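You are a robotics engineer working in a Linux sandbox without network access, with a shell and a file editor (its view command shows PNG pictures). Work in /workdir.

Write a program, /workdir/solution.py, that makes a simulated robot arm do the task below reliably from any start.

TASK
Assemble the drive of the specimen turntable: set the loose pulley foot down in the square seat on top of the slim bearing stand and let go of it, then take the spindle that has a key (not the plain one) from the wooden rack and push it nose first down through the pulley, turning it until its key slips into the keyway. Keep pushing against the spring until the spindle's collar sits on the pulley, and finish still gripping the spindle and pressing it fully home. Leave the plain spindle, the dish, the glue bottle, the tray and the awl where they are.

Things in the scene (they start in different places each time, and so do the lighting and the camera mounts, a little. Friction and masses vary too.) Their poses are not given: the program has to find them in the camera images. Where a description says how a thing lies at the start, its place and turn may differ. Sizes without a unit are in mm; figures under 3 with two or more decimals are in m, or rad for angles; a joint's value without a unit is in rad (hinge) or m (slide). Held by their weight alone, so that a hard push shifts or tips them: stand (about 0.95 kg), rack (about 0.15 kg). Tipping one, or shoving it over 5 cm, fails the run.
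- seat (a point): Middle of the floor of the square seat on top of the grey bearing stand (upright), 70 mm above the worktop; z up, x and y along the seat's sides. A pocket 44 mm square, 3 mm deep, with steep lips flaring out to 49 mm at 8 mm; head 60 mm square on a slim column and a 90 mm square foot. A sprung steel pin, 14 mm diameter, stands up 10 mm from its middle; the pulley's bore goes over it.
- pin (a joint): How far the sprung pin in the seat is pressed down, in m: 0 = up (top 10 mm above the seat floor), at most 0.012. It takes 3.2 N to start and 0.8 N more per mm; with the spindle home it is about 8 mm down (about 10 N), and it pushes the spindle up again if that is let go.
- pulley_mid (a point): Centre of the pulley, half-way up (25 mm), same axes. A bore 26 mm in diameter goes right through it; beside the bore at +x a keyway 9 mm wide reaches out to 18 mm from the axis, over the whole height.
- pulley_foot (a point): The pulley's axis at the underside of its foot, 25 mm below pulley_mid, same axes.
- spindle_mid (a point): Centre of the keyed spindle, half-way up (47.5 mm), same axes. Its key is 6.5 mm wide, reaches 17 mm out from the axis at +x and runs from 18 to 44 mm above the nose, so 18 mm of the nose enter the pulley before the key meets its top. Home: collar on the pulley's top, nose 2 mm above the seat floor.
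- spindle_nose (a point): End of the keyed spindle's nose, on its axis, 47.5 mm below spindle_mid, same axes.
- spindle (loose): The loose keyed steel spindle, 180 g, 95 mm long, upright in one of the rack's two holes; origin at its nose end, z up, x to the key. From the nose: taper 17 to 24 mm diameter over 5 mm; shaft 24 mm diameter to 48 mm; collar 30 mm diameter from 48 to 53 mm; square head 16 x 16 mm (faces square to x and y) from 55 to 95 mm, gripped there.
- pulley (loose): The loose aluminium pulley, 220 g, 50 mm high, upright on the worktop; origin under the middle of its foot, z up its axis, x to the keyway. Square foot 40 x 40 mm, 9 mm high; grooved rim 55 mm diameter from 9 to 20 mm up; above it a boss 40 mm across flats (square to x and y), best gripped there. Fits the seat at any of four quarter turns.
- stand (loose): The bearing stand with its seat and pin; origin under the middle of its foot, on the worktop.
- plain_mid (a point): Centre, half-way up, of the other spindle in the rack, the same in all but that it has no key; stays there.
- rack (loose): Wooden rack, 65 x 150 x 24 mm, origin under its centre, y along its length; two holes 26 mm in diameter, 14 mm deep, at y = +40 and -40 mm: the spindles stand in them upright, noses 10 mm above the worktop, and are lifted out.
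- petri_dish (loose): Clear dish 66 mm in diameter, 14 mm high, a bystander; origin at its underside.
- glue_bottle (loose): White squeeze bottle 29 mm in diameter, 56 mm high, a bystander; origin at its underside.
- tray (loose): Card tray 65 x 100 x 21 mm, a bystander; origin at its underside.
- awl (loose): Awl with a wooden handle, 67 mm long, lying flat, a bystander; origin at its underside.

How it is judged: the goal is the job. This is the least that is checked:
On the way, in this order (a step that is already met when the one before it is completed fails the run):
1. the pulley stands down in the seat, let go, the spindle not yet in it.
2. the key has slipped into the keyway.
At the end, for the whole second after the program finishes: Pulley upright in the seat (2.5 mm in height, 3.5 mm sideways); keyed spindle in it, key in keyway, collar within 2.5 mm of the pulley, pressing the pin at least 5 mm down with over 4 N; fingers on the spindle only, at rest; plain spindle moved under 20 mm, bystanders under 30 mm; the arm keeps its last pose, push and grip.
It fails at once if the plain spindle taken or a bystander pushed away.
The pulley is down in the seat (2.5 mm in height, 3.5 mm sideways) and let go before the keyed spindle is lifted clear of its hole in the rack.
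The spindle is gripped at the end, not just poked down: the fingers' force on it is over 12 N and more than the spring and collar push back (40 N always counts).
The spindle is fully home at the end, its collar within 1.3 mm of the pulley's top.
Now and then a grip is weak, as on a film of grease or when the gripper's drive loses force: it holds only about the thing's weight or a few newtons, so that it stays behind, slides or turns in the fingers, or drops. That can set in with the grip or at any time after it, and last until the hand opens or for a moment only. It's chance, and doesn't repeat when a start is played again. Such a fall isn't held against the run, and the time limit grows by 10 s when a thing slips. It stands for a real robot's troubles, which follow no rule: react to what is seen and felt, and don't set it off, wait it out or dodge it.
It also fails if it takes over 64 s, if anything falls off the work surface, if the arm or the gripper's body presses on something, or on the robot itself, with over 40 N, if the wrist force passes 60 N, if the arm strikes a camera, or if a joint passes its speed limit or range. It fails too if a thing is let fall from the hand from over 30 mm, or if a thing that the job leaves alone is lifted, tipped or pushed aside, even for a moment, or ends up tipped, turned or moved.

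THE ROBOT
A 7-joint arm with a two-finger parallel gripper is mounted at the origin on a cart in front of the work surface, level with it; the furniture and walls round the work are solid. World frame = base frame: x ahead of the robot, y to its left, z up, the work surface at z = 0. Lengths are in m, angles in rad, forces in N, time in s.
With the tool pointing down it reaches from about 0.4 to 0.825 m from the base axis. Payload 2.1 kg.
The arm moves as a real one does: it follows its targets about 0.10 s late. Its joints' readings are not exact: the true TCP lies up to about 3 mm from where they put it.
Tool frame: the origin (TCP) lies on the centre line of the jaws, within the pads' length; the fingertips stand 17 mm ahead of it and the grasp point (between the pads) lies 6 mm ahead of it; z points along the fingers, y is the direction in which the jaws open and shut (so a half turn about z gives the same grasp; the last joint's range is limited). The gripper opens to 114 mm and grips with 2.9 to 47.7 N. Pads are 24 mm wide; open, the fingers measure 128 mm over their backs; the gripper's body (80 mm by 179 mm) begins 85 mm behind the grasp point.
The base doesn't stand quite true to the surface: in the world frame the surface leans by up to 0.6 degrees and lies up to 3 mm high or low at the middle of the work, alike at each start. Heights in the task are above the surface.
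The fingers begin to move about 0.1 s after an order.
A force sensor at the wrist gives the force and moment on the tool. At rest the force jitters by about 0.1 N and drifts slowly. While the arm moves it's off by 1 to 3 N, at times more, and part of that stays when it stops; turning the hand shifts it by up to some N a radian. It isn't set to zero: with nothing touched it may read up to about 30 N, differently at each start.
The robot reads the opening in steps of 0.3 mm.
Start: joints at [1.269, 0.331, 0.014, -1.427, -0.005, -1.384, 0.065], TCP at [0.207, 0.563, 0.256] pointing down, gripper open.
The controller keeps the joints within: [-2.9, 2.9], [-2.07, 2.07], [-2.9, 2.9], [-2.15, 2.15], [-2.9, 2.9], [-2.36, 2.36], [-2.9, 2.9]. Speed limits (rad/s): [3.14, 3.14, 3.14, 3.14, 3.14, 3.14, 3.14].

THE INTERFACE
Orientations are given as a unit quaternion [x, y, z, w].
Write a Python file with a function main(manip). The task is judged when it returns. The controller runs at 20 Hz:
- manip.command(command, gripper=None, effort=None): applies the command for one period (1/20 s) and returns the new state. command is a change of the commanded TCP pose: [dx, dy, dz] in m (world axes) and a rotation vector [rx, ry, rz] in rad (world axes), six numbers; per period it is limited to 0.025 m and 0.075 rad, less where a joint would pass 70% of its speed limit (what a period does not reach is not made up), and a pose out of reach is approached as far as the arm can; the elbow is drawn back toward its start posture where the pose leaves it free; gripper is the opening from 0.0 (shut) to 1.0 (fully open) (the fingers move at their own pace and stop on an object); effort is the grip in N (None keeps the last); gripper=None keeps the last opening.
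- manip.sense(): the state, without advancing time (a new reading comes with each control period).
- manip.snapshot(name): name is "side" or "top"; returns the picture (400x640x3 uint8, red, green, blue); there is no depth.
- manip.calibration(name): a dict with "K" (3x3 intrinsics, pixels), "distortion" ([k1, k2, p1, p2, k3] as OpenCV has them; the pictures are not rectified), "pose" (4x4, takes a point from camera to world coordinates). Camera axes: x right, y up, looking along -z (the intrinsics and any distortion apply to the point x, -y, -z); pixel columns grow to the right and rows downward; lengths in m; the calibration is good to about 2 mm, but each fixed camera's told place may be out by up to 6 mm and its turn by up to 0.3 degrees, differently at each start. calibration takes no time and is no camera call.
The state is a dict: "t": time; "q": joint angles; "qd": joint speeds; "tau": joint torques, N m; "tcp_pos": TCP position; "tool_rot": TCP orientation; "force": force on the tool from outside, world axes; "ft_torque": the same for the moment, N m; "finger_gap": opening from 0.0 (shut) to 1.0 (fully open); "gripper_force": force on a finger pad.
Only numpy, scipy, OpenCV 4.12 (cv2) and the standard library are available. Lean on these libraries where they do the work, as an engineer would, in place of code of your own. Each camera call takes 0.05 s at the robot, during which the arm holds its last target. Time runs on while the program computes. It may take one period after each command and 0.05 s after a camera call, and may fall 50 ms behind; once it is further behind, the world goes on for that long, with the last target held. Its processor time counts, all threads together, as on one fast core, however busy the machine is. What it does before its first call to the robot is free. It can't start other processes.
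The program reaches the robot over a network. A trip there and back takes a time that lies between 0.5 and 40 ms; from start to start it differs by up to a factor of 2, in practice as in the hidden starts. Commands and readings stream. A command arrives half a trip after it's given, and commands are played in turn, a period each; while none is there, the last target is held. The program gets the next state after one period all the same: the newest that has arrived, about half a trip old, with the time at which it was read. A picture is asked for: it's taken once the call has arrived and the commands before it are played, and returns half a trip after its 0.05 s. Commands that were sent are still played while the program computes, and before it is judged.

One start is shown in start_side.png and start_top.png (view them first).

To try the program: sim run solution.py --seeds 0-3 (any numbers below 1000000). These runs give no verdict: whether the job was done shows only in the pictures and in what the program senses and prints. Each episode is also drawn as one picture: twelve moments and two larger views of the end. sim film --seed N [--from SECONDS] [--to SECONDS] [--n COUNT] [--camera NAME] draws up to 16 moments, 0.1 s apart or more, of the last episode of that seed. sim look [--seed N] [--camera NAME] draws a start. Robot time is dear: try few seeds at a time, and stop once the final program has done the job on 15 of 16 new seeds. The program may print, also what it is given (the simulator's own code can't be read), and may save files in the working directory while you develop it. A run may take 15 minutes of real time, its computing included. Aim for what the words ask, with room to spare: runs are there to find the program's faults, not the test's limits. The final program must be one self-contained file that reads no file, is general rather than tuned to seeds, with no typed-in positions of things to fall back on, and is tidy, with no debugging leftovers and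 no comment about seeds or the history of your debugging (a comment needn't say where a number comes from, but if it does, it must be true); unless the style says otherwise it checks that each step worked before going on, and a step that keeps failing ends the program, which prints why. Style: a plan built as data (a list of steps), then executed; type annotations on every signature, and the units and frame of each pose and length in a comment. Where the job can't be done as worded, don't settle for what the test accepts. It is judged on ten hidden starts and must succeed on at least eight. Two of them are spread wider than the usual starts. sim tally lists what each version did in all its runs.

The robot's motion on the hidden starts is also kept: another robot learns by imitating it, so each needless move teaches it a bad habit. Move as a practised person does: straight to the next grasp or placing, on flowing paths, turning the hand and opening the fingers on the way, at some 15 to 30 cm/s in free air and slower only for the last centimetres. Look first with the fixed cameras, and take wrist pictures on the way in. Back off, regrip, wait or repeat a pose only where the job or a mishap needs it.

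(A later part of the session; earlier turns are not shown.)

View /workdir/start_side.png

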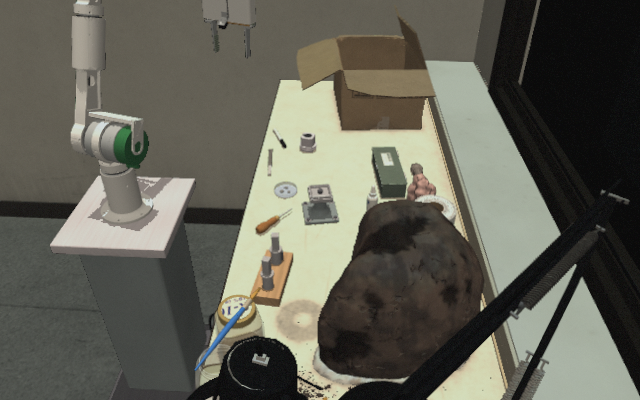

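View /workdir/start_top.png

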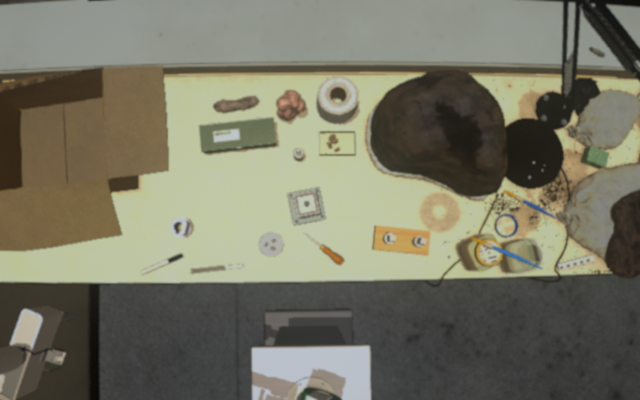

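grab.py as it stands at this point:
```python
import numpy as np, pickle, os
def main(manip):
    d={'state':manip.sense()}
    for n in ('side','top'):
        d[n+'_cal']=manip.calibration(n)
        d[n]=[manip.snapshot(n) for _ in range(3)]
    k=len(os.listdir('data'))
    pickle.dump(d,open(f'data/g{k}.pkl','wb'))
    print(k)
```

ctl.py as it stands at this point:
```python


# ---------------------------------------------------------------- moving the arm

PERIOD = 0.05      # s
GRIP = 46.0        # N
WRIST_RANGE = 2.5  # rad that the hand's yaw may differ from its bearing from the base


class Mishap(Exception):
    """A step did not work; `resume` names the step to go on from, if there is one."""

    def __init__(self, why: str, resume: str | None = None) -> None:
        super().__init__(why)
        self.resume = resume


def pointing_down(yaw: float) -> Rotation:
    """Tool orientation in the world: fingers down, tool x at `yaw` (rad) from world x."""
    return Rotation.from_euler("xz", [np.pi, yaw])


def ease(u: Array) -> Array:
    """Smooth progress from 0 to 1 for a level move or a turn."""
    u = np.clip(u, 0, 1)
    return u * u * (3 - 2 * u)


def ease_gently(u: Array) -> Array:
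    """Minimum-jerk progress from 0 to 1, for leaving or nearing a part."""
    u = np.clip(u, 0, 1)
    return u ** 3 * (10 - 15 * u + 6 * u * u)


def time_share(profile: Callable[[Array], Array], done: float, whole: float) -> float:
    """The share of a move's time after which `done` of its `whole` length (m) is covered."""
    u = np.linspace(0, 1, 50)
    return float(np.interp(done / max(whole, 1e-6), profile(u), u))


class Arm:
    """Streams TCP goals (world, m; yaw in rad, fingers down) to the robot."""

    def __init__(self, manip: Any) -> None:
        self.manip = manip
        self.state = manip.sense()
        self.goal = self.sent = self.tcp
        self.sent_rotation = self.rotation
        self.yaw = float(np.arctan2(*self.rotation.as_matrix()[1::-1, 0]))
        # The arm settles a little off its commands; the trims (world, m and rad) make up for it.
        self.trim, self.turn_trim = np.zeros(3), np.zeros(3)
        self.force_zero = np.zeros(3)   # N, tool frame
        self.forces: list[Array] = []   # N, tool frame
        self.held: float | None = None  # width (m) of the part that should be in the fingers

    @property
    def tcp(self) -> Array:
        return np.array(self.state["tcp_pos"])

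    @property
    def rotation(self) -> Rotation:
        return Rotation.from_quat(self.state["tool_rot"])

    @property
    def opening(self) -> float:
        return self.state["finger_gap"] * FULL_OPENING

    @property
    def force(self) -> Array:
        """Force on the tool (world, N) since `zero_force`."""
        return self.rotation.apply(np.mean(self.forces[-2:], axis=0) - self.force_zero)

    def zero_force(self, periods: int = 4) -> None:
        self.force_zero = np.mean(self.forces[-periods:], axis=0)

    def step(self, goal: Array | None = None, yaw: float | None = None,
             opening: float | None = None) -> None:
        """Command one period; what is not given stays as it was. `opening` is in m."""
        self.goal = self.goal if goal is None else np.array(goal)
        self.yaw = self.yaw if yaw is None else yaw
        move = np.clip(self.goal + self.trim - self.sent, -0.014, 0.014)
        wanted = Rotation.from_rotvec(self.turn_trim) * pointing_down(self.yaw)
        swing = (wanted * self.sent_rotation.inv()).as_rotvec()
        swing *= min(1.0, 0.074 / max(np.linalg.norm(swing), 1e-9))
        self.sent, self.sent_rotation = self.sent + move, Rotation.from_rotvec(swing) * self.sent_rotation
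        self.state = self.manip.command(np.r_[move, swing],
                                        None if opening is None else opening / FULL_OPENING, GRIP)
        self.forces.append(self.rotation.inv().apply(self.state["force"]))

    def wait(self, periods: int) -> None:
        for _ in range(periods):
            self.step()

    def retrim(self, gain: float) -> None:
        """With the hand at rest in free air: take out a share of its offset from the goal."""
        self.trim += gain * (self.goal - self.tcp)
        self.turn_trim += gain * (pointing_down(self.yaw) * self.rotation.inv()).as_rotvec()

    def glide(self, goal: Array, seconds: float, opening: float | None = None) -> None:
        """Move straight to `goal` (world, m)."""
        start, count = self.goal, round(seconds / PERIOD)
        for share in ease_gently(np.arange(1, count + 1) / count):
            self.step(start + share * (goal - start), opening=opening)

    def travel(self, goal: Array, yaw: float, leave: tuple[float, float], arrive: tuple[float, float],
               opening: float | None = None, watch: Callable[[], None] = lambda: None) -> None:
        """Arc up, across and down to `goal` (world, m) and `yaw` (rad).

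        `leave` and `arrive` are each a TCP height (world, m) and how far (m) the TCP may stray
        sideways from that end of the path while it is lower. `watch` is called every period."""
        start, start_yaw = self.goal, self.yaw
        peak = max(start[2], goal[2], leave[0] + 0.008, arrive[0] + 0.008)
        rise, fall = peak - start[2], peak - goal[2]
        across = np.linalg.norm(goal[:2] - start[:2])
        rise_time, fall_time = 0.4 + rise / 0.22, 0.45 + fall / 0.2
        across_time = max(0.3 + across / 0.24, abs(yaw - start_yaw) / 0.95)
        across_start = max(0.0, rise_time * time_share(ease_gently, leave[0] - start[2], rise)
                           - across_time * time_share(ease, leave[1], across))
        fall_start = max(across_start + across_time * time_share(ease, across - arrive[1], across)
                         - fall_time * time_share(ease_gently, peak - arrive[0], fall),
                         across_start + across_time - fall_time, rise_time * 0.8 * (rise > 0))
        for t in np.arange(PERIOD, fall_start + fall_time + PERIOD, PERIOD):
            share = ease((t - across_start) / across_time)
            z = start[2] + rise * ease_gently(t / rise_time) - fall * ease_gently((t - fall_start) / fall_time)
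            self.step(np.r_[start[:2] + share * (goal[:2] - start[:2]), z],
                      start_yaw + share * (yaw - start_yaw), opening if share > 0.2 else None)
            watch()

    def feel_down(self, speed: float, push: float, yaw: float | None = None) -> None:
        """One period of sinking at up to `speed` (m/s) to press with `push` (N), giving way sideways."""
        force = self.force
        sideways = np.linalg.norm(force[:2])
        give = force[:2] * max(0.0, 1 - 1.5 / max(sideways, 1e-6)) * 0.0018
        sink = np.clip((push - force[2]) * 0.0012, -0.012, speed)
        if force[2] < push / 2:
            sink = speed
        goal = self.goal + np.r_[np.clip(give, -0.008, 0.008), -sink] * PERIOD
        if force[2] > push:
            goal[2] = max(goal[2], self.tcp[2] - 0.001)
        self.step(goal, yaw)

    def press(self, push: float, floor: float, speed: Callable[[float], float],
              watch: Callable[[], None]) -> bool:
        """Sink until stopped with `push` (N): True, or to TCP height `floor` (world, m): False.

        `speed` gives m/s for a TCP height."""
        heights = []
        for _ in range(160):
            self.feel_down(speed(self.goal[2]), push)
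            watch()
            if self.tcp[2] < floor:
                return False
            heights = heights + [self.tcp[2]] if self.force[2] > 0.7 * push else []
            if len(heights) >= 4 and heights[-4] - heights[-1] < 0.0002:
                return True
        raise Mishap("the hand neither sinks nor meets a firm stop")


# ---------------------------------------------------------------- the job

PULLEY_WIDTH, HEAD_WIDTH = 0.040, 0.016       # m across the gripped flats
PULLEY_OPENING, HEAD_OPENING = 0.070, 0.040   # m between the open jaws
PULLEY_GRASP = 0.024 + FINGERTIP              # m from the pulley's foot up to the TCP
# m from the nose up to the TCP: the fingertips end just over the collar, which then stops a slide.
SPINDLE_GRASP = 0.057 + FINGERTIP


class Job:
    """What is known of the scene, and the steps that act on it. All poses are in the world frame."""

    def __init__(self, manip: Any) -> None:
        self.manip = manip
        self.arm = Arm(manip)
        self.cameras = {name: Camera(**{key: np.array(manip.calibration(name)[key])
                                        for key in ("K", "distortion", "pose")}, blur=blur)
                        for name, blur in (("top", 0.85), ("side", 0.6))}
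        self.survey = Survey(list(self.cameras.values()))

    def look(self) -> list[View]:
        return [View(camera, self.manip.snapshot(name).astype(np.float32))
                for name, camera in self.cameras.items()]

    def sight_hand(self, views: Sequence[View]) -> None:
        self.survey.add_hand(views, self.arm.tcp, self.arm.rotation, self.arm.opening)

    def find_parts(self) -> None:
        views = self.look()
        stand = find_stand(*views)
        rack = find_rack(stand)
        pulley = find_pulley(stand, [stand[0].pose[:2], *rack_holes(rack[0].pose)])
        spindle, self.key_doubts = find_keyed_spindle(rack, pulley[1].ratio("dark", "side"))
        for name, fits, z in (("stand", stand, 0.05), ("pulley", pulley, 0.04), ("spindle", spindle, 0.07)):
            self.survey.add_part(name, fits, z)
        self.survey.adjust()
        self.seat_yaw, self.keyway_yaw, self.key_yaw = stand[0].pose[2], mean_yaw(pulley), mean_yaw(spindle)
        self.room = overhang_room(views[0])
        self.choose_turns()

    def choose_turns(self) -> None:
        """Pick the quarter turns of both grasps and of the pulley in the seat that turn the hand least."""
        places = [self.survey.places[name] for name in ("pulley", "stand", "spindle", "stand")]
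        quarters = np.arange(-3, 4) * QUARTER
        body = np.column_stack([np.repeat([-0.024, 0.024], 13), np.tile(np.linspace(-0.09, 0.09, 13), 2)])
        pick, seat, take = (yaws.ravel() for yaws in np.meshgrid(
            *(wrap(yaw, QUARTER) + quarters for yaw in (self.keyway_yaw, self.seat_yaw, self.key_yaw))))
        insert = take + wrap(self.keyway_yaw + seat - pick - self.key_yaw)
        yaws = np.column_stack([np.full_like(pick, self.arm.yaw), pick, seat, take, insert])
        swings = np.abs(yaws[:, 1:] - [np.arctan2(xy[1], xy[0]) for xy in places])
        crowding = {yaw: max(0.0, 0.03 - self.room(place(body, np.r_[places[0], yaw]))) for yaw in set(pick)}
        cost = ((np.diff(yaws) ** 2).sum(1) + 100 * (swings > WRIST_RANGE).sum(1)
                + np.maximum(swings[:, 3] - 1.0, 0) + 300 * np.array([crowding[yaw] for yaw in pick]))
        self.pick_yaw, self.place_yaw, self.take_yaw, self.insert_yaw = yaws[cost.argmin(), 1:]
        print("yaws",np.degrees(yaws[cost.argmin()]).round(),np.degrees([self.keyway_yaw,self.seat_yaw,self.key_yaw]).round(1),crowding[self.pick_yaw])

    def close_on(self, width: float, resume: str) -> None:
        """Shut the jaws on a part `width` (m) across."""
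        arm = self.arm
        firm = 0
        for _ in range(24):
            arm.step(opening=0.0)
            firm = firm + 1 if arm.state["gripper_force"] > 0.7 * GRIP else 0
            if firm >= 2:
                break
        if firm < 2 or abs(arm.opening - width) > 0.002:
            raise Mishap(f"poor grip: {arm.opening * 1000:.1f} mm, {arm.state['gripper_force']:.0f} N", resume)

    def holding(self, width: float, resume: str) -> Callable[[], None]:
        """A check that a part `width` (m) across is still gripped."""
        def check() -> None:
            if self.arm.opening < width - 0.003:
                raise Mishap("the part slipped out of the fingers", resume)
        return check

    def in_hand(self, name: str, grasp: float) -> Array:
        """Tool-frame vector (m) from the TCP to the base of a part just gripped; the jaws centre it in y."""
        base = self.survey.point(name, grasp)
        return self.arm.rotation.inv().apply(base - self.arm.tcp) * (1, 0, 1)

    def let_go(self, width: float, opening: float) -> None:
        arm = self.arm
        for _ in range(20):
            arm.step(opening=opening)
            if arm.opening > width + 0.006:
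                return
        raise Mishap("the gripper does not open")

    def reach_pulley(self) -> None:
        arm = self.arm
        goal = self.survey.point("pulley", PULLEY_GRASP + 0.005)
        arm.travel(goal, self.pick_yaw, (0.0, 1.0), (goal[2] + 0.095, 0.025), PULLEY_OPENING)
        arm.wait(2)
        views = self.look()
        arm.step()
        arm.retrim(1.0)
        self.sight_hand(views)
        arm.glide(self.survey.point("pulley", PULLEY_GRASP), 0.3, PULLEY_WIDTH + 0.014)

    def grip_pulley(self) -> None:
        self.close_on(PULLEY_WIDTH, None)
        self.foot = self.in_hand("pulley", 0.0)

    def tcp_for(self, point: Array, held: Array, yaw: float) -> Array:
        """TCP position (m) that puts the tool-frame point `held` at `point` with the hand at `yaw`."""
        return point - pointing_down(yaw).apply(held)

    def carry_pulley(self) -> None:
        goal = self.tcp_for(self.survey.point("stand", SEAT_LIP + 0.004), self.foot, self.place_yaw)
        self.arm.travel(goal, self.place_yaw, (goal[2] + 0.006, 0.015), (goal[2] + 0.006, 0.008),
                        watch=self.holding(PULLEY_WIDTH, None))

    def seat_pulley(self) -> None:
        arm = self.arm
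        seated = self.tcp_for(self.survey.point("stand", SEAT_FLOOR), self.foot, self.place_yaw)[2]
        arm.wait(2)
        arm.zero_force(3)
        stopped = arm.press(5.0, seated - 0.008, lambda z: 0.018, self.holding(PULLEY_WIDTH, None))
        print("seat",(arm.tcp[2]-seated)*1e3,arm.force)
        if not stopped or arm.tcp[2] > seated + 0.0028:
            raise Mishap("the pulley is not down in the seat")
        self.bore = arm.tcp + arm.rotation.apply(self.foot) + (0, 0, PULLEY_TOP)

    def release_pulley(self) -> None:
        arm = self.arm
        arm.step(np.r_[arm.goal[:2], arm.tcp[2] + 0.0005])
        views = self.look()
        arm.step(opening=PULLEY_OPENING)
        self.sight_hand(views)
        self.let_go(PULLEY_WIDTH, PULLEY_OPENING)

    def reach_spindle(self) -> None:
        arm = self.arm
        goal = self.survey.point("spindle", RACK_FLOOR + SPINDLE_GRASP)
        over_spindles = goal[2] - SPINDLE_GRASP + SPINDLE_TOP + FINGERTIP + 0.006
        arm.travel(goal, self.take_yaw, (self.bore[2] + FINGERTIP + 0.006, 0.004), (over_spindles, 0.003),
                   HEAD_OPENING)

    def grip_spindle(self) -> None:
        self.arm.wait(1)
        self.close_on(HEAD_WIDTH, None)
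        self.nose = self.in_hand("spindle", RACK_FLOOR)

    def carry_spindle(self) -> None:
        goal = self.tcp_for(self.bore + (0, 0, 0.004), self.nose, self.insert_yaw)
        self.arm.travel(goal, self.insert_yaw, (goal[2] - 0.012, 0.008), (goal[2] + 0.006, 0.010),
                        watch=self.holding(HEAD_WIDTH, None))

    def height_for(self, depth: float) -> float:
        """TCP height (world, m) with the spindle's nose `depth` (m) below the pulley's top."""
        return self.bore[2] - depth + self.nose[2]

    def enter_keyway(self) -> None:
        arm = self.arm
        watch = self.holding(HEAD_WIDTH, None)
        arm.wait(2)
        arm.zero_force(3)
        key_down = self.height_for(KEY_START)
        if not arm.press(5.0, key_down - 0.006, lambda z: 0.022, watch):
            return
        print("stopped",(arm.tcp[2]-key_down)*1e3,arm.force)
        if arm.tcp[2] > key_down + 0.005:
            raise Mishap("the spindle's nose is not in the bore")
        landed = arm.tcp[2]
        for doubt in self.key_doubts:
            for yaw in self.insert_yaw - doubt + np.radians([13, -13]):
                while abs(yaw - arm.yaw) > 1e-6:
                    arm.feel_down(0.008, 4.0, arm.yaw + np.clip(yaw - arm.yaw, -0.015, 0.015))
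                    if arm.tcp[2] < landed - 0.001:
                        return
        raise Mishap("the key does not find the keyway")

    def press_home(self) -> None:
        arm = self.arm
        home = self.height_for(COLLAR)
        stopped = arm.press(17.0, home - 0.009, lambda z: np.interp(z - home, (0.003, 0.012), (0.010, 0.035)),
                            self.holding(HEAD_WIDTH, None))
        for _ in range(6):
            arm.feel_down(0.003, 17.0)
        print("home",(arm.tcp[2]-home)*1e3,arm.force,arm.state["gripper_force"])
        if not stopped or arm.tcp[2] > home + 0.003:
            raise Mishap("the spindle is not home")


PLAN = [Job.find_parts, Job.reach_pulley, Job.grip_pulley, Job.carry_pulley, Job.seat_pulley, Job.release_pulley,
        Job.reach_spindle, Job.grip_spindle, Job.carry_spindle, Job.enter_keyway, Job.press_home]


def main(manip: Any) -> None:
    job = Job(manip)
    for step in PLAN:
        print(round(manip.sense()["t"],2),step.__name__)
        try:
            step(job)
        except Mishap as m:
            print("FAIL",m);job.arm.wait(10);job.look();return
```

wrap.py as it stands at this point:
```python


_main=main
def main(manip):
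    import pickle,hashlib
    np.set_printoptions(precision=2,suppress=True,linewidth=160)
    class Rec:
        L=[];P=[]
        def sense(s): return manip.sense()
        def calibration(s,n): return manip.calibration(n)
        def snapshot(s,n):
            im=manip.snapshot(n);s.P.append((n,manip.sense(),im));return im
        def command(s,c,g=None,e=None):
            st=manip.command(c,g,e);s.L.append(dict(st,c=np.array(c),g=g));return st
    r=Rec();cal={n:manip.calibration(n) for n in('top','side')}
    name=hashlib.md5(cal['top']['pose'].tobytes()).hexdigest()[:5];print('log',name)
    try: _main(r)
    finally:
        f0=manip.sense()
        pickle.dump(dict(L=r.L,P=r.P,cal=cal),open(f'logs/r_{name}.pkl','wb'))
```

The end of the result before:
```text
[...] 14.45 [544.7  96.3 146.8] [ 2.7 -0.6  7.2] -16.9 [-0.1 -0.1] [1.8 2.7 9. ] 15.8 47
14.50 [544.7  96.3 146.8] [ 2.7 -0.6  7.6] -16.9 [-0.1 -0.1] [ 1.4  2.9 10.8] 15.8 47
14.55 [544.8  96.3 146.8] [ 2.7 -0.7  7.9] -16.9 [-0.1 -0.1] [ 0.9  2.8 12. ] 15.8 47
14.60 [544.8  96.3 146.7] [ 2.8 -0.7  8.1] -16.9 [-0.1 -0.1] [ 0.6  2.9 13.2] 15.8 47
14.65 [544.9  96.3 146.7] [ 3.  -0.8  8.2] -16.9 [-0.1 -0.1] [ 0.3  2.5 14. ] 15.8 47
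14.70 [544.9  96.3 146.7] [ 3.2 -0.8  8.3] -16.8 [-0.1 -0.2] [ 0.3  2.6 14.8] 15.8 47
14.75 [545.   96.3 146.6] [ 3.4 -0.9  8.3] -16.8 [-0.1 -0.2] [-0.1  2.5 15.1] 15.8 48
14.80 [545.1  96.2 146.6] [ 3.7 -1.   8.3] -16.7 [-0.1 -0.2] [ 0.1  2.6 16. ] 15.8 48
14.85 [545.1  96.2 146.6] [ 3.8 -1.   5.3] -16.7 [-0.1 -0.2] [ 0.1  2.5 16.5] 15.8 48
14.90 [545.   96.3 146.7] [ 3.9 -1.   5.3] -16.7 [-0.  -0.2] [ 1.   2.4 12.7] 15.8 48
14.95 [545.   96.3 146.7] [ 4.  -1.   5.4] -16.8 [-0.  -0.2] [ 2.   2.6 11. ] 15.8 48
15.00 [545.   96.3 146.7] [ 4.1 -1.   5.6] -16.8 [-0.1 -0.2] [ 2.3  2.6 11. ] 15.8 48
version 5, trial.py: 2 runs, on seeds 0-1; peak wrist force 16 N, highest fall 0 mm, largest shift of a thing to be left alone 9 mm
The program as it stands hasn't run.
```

```bash
cd /workdir; cat > kin.py <<'E'
import pickle,numpy as np
from scipy.spatial.transform import Rotation as R
from scipy.optimize import least_squares
np.set_printoptions(precision=2,suppress=True,linewidth=200)
LL=[pickle.load(open(f'logs/{n}.pkl','rb'))['L'] for n in('probe','r_e67f6','r_92fe5')]
S=[s for L in LL for s in L[::10]]
def fk(q,p,sg):
    T=np.eye(3);x=np.zeros(3)
    for i,ax in enumerate('zyzyzyz'):
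        T=T@R.from_euler(ax,sg[i]*q[i]).as_matrix();x=x+T@p[i]
    return x,T
if __name__=='__main__':
  import itertools
  best=[]
  for sg in itertools.product((1,-1),repeat=6):
    sg=(1,)+sg;Ms=np.array([fk(s['q'],np.zeros((7,3)),sg)[1].T@R.from_quat(s['tool_rot']).as_matrix() for s in S[::8]]);best.append((Ms.std(0).max(),sg,Ms.mean(0)))
  b=min(best,key=lambda b:b[0]);print(b);sg=b[1]
  def P(v): p=np.zeros((7,3));p[[0,1,3,5],2]=v[:4];p[[2,3],0]=v[4:6];return p
  r=least_squares(lambda v:np.ravel([fk(s['q'],P(v),sg)[0]-s['tcp_pos'] for s in S]),np.r_[[.3]*4,0,0]);print(r.x*1e3,np.abs(r.fun).max())
  L=LL[1]
  for s in L:
    if 9.5<s['t']<10.3 or 4.1<s['t']<4.6: print(f"{s['t']:.2f}",s['c'][:3]*1e3,(s['q']-[x for x in L if x['t']>(9.7 if s['t']>9 else 4.1)][0]['q'])*1e3,s['tau'])
E
python kin.py
```

```text
(np.float64(3.0836003742847387e-16), (1, 1, 1, -1, 1, -1, 1), array([[-1., -0.,  0.],
       [ 0., -1., -0.],
       [ 0., -0.,  1.]]))
[723.25 391.57 462.98 711.19  23.81  31.8 ] 0.04291878139112083
4.15 [0.   0.   0.19] [0. 0. 0. 0. 0. 0. 0.] [ -1.6  -22.01  -0.71   5.02  -0.44   0.24   0.09]
4.20 [0.   0.   1.18] [-2.   -0.47  2.31 -0.25 -1.   -0.12  0.66] [ -1.52 -23.07  -0.88   5.12  -0.52   0.22   0.02]
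4.25 [0.  0.  2.8] [-3.88 -1.39  4.65 -1.1  -2.25  0.66  1.59] [ -1.42 -25.5   -1.02   6.44  -0.6   -0.3    0.09]
4.30 [0.   0.   4.73] [-5.64 -3.18  6.81 -2.02 -3.85  1.35  3.38] [ -1.17 -29.14  -1.16   8.03  -0.62  -0.29  -0.01]
4.35 [0.   0.   6.66] [-7.08 -7.92  8.49 -1.83 -6.32 -5.24  5.51] [ -1.26 -27.8   -1.16  11.21  -0.68  -0.51   0.08]
4.40 [0.   0.   8.37] [ -8.19 -15.27   9.57  -0.75  -8.75 -20.09   7.9 ] [ -1.29 -28.77  -1.12  12.65  -0.65  -0.22   0.06]
4.45 [0.   0.   9.69] [ -9.14 -25.12  10.33   4.03 -11.74 -40.55  10.47] [ -1.27 -27.73  -0.86  12.68  -0.61   0.2    0.03]
4.50 [ 0.    0.   10.48] [ -9.88 -36.79  10.92  11.11 -15.22 -55.73  13.08] [ -1.29 -27.02  -0.93  11.81  -0.53  -0.27   0.09]
4.55 [ 0.   -0.   10.68] [-10.49 -49.5   11.51  19.77 -18.65 -70.91  15.83] [ -1.25 -25.91  -0.79  11.91  -0.59  -0.27  -0.  ]
9.55 [0. 0. 0.] [ 2.85  0.05 -3.02 -0.02  1.65  0.61 -2.  ] [ -1.36 -11.57  -0.21   6.39  -0.64  -0.03   0.06]
9.60 [0. 0. 0.] [ 2.22  0.05 -2.26  0.05  0.73  1.02 -2.05] [ -1.28 -11.82  -0.2    6.24  -0.42  -0.25  -0.02]
9.65 [0. 0. 0.] [ 1.23  0.05 -1.52 -0.06  0.71  0.31 -0.89] [ -1.18 -12.07  -0.27   6.14  -0.45  -0.23   0.  ]
9.70 [0. 0. 0.] [ 0.58  0.03 -0.76 -0.01  0.4   0.17 -0.15] [ -1.31 -12.3   -0.26   5.97  -0.5   -0.34  -0.  ]
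9.75 [0.   0.   0.15] [0. 0. 0. 0. 0. 0. 0.] [ -1.29 -12.81  -0.16   5.83  -0.48  -0.29   0.1 ]
9.80 [0.   0.   0.99] [-0.6  -0.03  0.73  0.03 -0.35 -0.22  0.2 ] [ -1.3  -14.61  -0.12   5.95  -0.51  -0.35   0.07]
9.85 [0.   0.   2.41] [-1.08 -0.04  1.45  0.09 -0.89 -0.74  0.74] [ -1.25 -18.38  -0.26   6.93  -0.5   -0.73   0.06]
9.90 [0.   0.   4.17] [-1.42 -0.85  2.18 -0.29 -1.74 -4.79  3.6 ] [ -1.24 -21.75  -0.43   9.01  -0.5   -0.67   0.06]
9.95 [0.   0.   6.06] [ -1.44  -4.22   2.56  -0.37  -2.75 -14.25   4.95] [ -0.77 -22.12  -0.4   12.11  -0.75  -0.29   0.01]
10.00 [0.  0.  7.9] [ -1.34 -10.53   2.7    2.6   -5.13 -25.03   6.57] [  0.12 -22.33  -0.56  12.38  -0.65  -0.29   0.16]
10.05 [0.   0.   9.55] [ -1.35 -19.71   2.65   9.48  -8.41 -40.31   8.97] [  1.09 -21.15  -0.59  12.08  -0.63  -0.29   0.05]
10.10 [ 0.    0.   10.87] [ -1.28 -30.95   2.63  18.62 -12.09 -58.97  12.19] [  1.34 -20.57  -0.52  11.8   -0.57  -0.35   0.02]
10.15 [ 0.    0.   11.79] [ -0.9  -43.63   2.62  29.42 -16.07 -81.56  15.83] [  1.24 -20.05  -0.3   12.04  -0.64  -0.23   0.04]
10.20 [ 0.    0.   12.24] [  -0.49  -57.25    2.72   41.86  -20.42 -106.8    19.75] [  1.26 -19.32  -0.1   12.16  -0.6   -0.31   0.04]
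10.25 [ 0.1   0.24 12.19] [  -0.28  -71.24    3.29   55.76  -24.84 -133.71   23.85] [  1.34 -18.67  -0.02  12.21  -0.6   -0.25  -0.03]
```

```bash
cd /workdir; python - <<'E'
s=open('build.py').read()
s=s[:s.index("PLAN = [")]+'''
def main(manip):
    np.set_printoptions(precision=1,suppress=True,linewidth=200)
    arm=Arm(manip)
    for xy,trials in (((.50,-.12),[(0,0,0),(4,4,8),(6,6.5,14),(3,6,10)]),((.39,-.22),[(0,0,0),(4,4,8),(6,6.5,14),(3,6,10)])):
        g=np.r_[xy,.135];b=np.arctan2(xy[1],xy[0]);rad=np.array([np.cos(b),np.sin(b),0]);tan=np.array([-np.sin(b),np.cos(b),0])
        arm.travel(g,1.2,(0,1),(.19,.003));arm.wait(5);arm.retrim(1)
        for dz,dr,tilt in trials:
            arm.wait(7);p0=arm.tcp;r0=arm.rotation;t0,tt0=arm.trim.copy(),arm.turn_trim.copy();rows=[]
            for t in np.arange(1,13)*.05:
                k=min(1,t/.1)*np.exp(-max(t-.1,0)/.5)*1e-3
                arm.trim=t0+k*(dr*rad+[0,0,dz]);arm.turn_trim=tt0-k*tilt*tan
                arm.step(g+[0,0,.13*ease_gently(t/1.15)])
                d=arm.tcp-p0;n=d+arm.rotation.apply([0,0,.07])-r0.apply([0,0,.07]);rows.append([d[2],d@rad,n@rad,n@tan])
            print(xy,dz,dr,tilt);print(np.array(rows).T*1e3)
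            arm.trim,arm.turn_trim=t0,tt0;arm.wait(2);arm.glide(g,.75)
'''
open('probe2.py','w').write(s)
E
sim run probe2.py --seeds 2
```

```text
seed 2: ran (21.4 s)
  peaks (forces smoothed over 0.04 s; joint_speed as a share of its limit): {'wrist_N': 1.46, 'joint_speed': 0.26}
  printed:
    (0.5, -0.12) 0 0 0
    [[ 0.1  0.3  0.6  1.5  2.8  5.1  9.5 15.6 23.3 31.8 41.3 51.3]
     [ 0.7  1.2  1.1  0.6 -0.6 -2.2 -3.7 -3.9 -2.6 -1.1 -0.2 -0.4]
     [ 0.9  1.4  1.3  0.8 -0.6 -2.5 -4.3 -4.5 -2.9 -1.2 -0.2 -0.3]
     [-0.1 -0.2 -0.3 -0.3 -0.4 -0.5 -0.6 -0.5 -0.5 -0.5 -0.5 -0.4]]
    (0.5, -0.12) 4 4 8
    [[-0.2 -0.1  0.7  2.5  4.9  8.2 12.9 19.  26.3 34.6 43.8 53.7]
     [-0.1  0.1  0.4  0.9  1.4  1.7  1.7  1.7  1.7  1.7  1.6  1.5]
     [-0.1  0.1  0.4  1.   1.6  2.   2.   2.   2.   2.   1.9  1.8]
     [-0.  -0.1 -0.2 -0.3 -0.3 -0.2 -0.1 -0.1 -0.1 -0.1 -0.  -0. ]]
    (0.5, -0.12) 6 6.5 14
    [[-0.1 -0.1  0.9  3.1  5.7  8.9 13.3 19.3 26.5 34.8 43.9 53.7]
     [-0.   0.1  0.9  3.6  5.4  4.4  3.4  2.6  2.   1.6  1.5  1.3]
     [-0.   0.1  0.9  4.1  6.2  5.   3.9  2.8  2.1  1.8  1.6  1.3]
     [-0.  -0.2 -0.3 -0.3 -0.2 -0.1 -0.2 -0.2 -0.2 -0.2 -0.2 -0.2]]
    (0.5, -0.12) 3 6 10
    [[-0.1 -0.1  0.4  1.7  3.   5.7 10.1 16.2 23.7 32.2 41.5 51.4]
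     [-0.   0.1  0.   1.1  3.2  3.5  2.7  2.2  2.1  2.1  1.9  1.8]
     [-0.   0.  -0.1  1.   3.4  3.7  2.7  2.2  2.1  2.1  1.9  1.8]
     [-0.  -0.2 -0.4 -0.5 -0.4 -0.3 -0.3 -0.4 -0.4 -0.4 -0.3 -0.3]]
    (0.39, -0.22) 0 0 0
    [[-0.  -0.  -0.  -0.   0.7  3.4  8.2 14.5 22.2 30.8 40.2 50.2]
     [-0.   0.   0.  -0.1 -0.9 -2.8 -4.  -3.  -1.5 -0.   0.   0.1]
     [-0.   0.   0.  -0.1 -1.1 -3.4 -4.9 -3.6 -1.8 -0.  -0.   0.1]
     [-0.1 -0.1 -0.2 -0.3 -0.4 -0.5 -0.6 -0.6 -0.5 -0.3 -0.2 -0.3]]
    (0.39, -0.22) 4 4 8
    [[-0.  -0.   0.4  1.6  3.6  6.8 11.5 17.6 24.9 33.2 42.3 52.1]
     [-0.   0.  -0.1  0.   0.5  0.9  1.3  1.5  1.5  1.5  1.4  1.3]
     [-0.1  0.  -0.2 -0.2  0.3  0.8  1.3  1.5  1.6  1.6  1.5  1.4]
     [ 0.   0.   0.  -0.1 -0.1 -0.1 -0.  -0.  -0.1 -0.   0.   0.1]]
    (0.39, -0.22) 6 6.5 14
    [[-0.   0.   1.1  3.2  5.5  8.6 13.  19.  26.1 34.3 43.3 53.1]
     [-0.   0.   0.9  3.6  5.3  4.3  3.4  2.6  2.1  1.8  1.6  1.4]
     [-0.   0.   0.9  4.1  6.1  4.9  3.8  2.9  2.2  1.9  1.7  1.5]
     [ 0.   0.   0.   0.   0.1  0.1 -0.  -0.1 -0.2 -0.2 -0.2 -0.1]]
    (0.39, -0.22) 3 6 10
    [[-0.1 -0.2  0.3  1.7  3.2  6.  10.5 16.6 23.9 32.2 41.4 51.3]
     [-0.   0.1  0.3  2.9  4.8  3.7  2.8  2.2  2.   1.9  1.7  1.6]
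     [-0.   0.1  0.2  3.1  5.4  4.   2.9  2.2  2.   1.9  1.7  1.6]
     [ 0.  -0.  -0.1  0.   0.2  0.2 -0.1 -0.2 -0.3 -0.4 -0.4 -0.3]]
seed 2 drawn, picture: /workdir/pics/film_26_2.png
1 run
```

```bash
cd /workdir; python - <<'E'
s=open('ctl.py').read()
s=s.replace('''             opening: float | None = None) -> None:
        """Command one period; what is not given stays as it was. `opening` is in m."""''','''             opening: float | None = None, boost: float = 0.0) -> None:
        """Command one period; what is not given stays as it was. `opening` is in m.

        The shoulder and elbow stick as a lift begins, which would swing the hand 4 mm inward:
        `boost` (0 to 1) leads them by that much."""''')
s=s.replace('''        move = np.clip(self.goal + self.trim - self.sent, -0.014, 0.014)
        wanted = Rotation.from_rotvec(self.turn_trim) * pointing_down(self.yaw)
''','''        x, y = self.goal[:2] / np.linalg.norm(self.goal[:2])
        lead, tilt = boost * np.array([[0.003 * x, 0.003 * y, 0.0036], [0.0065 * y, -0.0065 * x, 0]])
        move = np.clip(self.goal + self.trim + lead - self.sent, -0.018, 0.018)
        wanted = Rotation.from_rotvec(self.turn_trim + tilt) * pointing_down(self.yaw)
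''')
s=s.replace("rise_time, fall_time = 0.4 + rise / 0.22,","rise_time, fall_time = 0.45 + rise / 0.19,")
s=s.replace("opening if share > 0.2 else None)","opening if share > 0.2 else None,\n                      np.interp(t, (0, 0.1, 0.35, 0.7), (0, 1, 0.55, 0)) * (rise > 0.02))")
s=s.replace("""        for _ in range(6):
            arm.feel_down(0.003, 17.0)
""","""        arm.step(np.r_[arm.goal[:2], arm.tcp[2] - 0.0012])
        arm.wait(4)
""")
open('ctl.py','w').write(s)
E
cat >> wrap.py <<'E'
        
E
sed -i 's/^        f0=manip.sense()/        r.snapshot("top");r.snapshot("side")/' wrap.py
cat vis.py ctl.py wrap.py > trial.py; sim run trial.py --seeds 2-9 | grep -vE "survey|^    [0-9.]+ [a-z_]+$|drawn"; sim tally | tail -2
```

```text
seed 2: ran (17.0 s, 0.83 s of it while the program computed)
  peaks (forces smoothed over 0.04 s; joint_speed as a share of its limit): {'wrist_N': 13.26, 'joint_speed': 0.28}
  printed:
    log 8ac0b
    key [(-79, 1, 4), (24, 0, 62), (48, 1, 94), (59, 0, 152)]
    yaws [ 70.  16. -14.   4.  76.] [105.8  75.6   4. ] 0.0
    seat -0.07931594663908303 [-0.64  0.57 10.37]
    home -0.44526696589228254 [-0.64  0.7  13.09] 47.333635924587725
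seed 3: ran (16.18 s, 0.96 s of it while the program computed)
  peaks (forces smoothed over 0.04 s; joint_speed as a share of its limit): {'wrist_N': 15.12, 'joint_speed': 0.47}
  printed:
    log 08dfe
    key [(-27, 0, 42), (-7, 0, -48), (43, 1, 67), (64, 0, 117)]
    yaws [70. 44. 93. 44.  3.] [673.6   3.1  44. ] 0.0
    seat -0.645871254513597 [-0.12  0.27  7.62]
    home 1.8347649528029086 [-2.15  0.56 15.  ] 45.70402735378593
seed 4: ran (13.07 s, 0.94 s of it while the program computed)
  peaks (forces smoothed over 0.04 s; joint_speed as a share of its limit): {'wrist_N': 8.56, 'joint_speed': 0.3}
  printed:
    log 8fe23
    key [(-75, 0, -11), (46, 0, -101), (59, 0, 79), (68, 1, 104)]
    yaws [ 70.  58. -15. -11. -15.] [ 57.8  75.5 -11.3] 0.0
    seat 0.8980024623523597 [0.2  0.15 5.78]
    FAIL the part slipped out of the fingers
seed 5: ran (17.31 s, 0.69 s of it while the program computed)
  peaks (forces smoothed over 0.04 s; joint_speed as a share of its limit): {'wrist_N': 15.02, 'joint_speed': 0.36}
  printed:
    log 43a37
    key [(-79, 1, 19), (-5, 0, 54), (10, 0, -44), (40, 1, -71)]
    yaws [70. 72. -8. 22. -8.] [72.4 -7.6 21.6] 0.0
    seat 0.5115631766076378 [0.   0.08 5.99]
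    home -0.422216553060073 [-1.66  0.6  15.14] 46.02729108244603
seed 6: ran (17.62 s, 1.01 s of it while the program computed)
  peaks (forces smoothed over 0.04 s; joint_speed as a share of its limit): {'wrist_N': 14.92, 'joint_speed': 0.43}
  printed:
    log 798b2
    key [(-103, 1, 32), (38, 0, -75), (46, 0, 97), (50, 1, 122)]
    yaws [ 70.  22. -94. -55.  -4.] [201.6  -4.2  34.8] 0.018540000282227992
    seat -1.3709974059696317 [-0.57  0.93  9.92]
    home 2.1053892284015054 [-0.25  1.34 14.58] 46.029319153713004
seed 7: ran (16.68 s, 1.12 s of it while the program computed)
  peaks (forces smoothed over 0.04 s; joint_speed as a share of its limit): {'wrist_N': 16.05, 'joint_speed': 0.34}
  printed:
    log fb914
    key [(-91, 0, -1), (23, 1, -57), (54, 0, 89), (62, 0, -91)]
    yaws [70. 63. -9. -1. -9.] [63.1 -9.2 -0.5] 0.0
    seat -0.3080851470200763 [-0.38  0.18 11.71]
    home 1.055923783692042 [-2.64 -0.71 15.77] 45.8823546328219
seed 8: ran (16.72 s, 0.96 s of it while the program computed)
  peaks (forces smoothed over 0.04 s; joint_speed as a share of its limit): {'wrist_N': 14.65, 'joint_speed': 0.29}
  printed:
    log 08e2e
    key [(-70, 0, -12), (60, 1, 102), (60, 0, 78), (88, 1, -78)]
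    yaws [ 70.  84. 100.  79. 100.] [353.5   9.5 -11. ] 0.0
    seat 0.08322034298199887 [-0.72  0.79  9.85]
    home 0.15762121135498575 [-0.16 -0.15 13.79] 45.9185508498922
seed 9: ran (17.93 s, 1.01 s of it while the program computed)
  peaks (forces smoothed over 0.04 s; joint_speed as a share of its limit): {'wrist_N': 15.03, 'joint_speed': 0.28}
  printed:
    log a7548
    key [(-76, 1, 14), (48, 0, 101), (53, 1, 104), (63, 1, -76)]
    yaws [70. 51.  9. 14. 99.] [500.7   8.7  14. ] 0.0
    seat 0.503458413177657 [0.5  0.63 6.42]
    home 3.183624631328735 [ 0.16  0.33 12.95] 46.000317335128784
    FAIL the spindle is not home
8 run
version 7, trial.py: 8 runs, on seeds 2-9; peak wrist force 16 N, highest fall 11 mm, largest shift of a thing to be left alone 4 mm
The program as it stands hasn't run.
```

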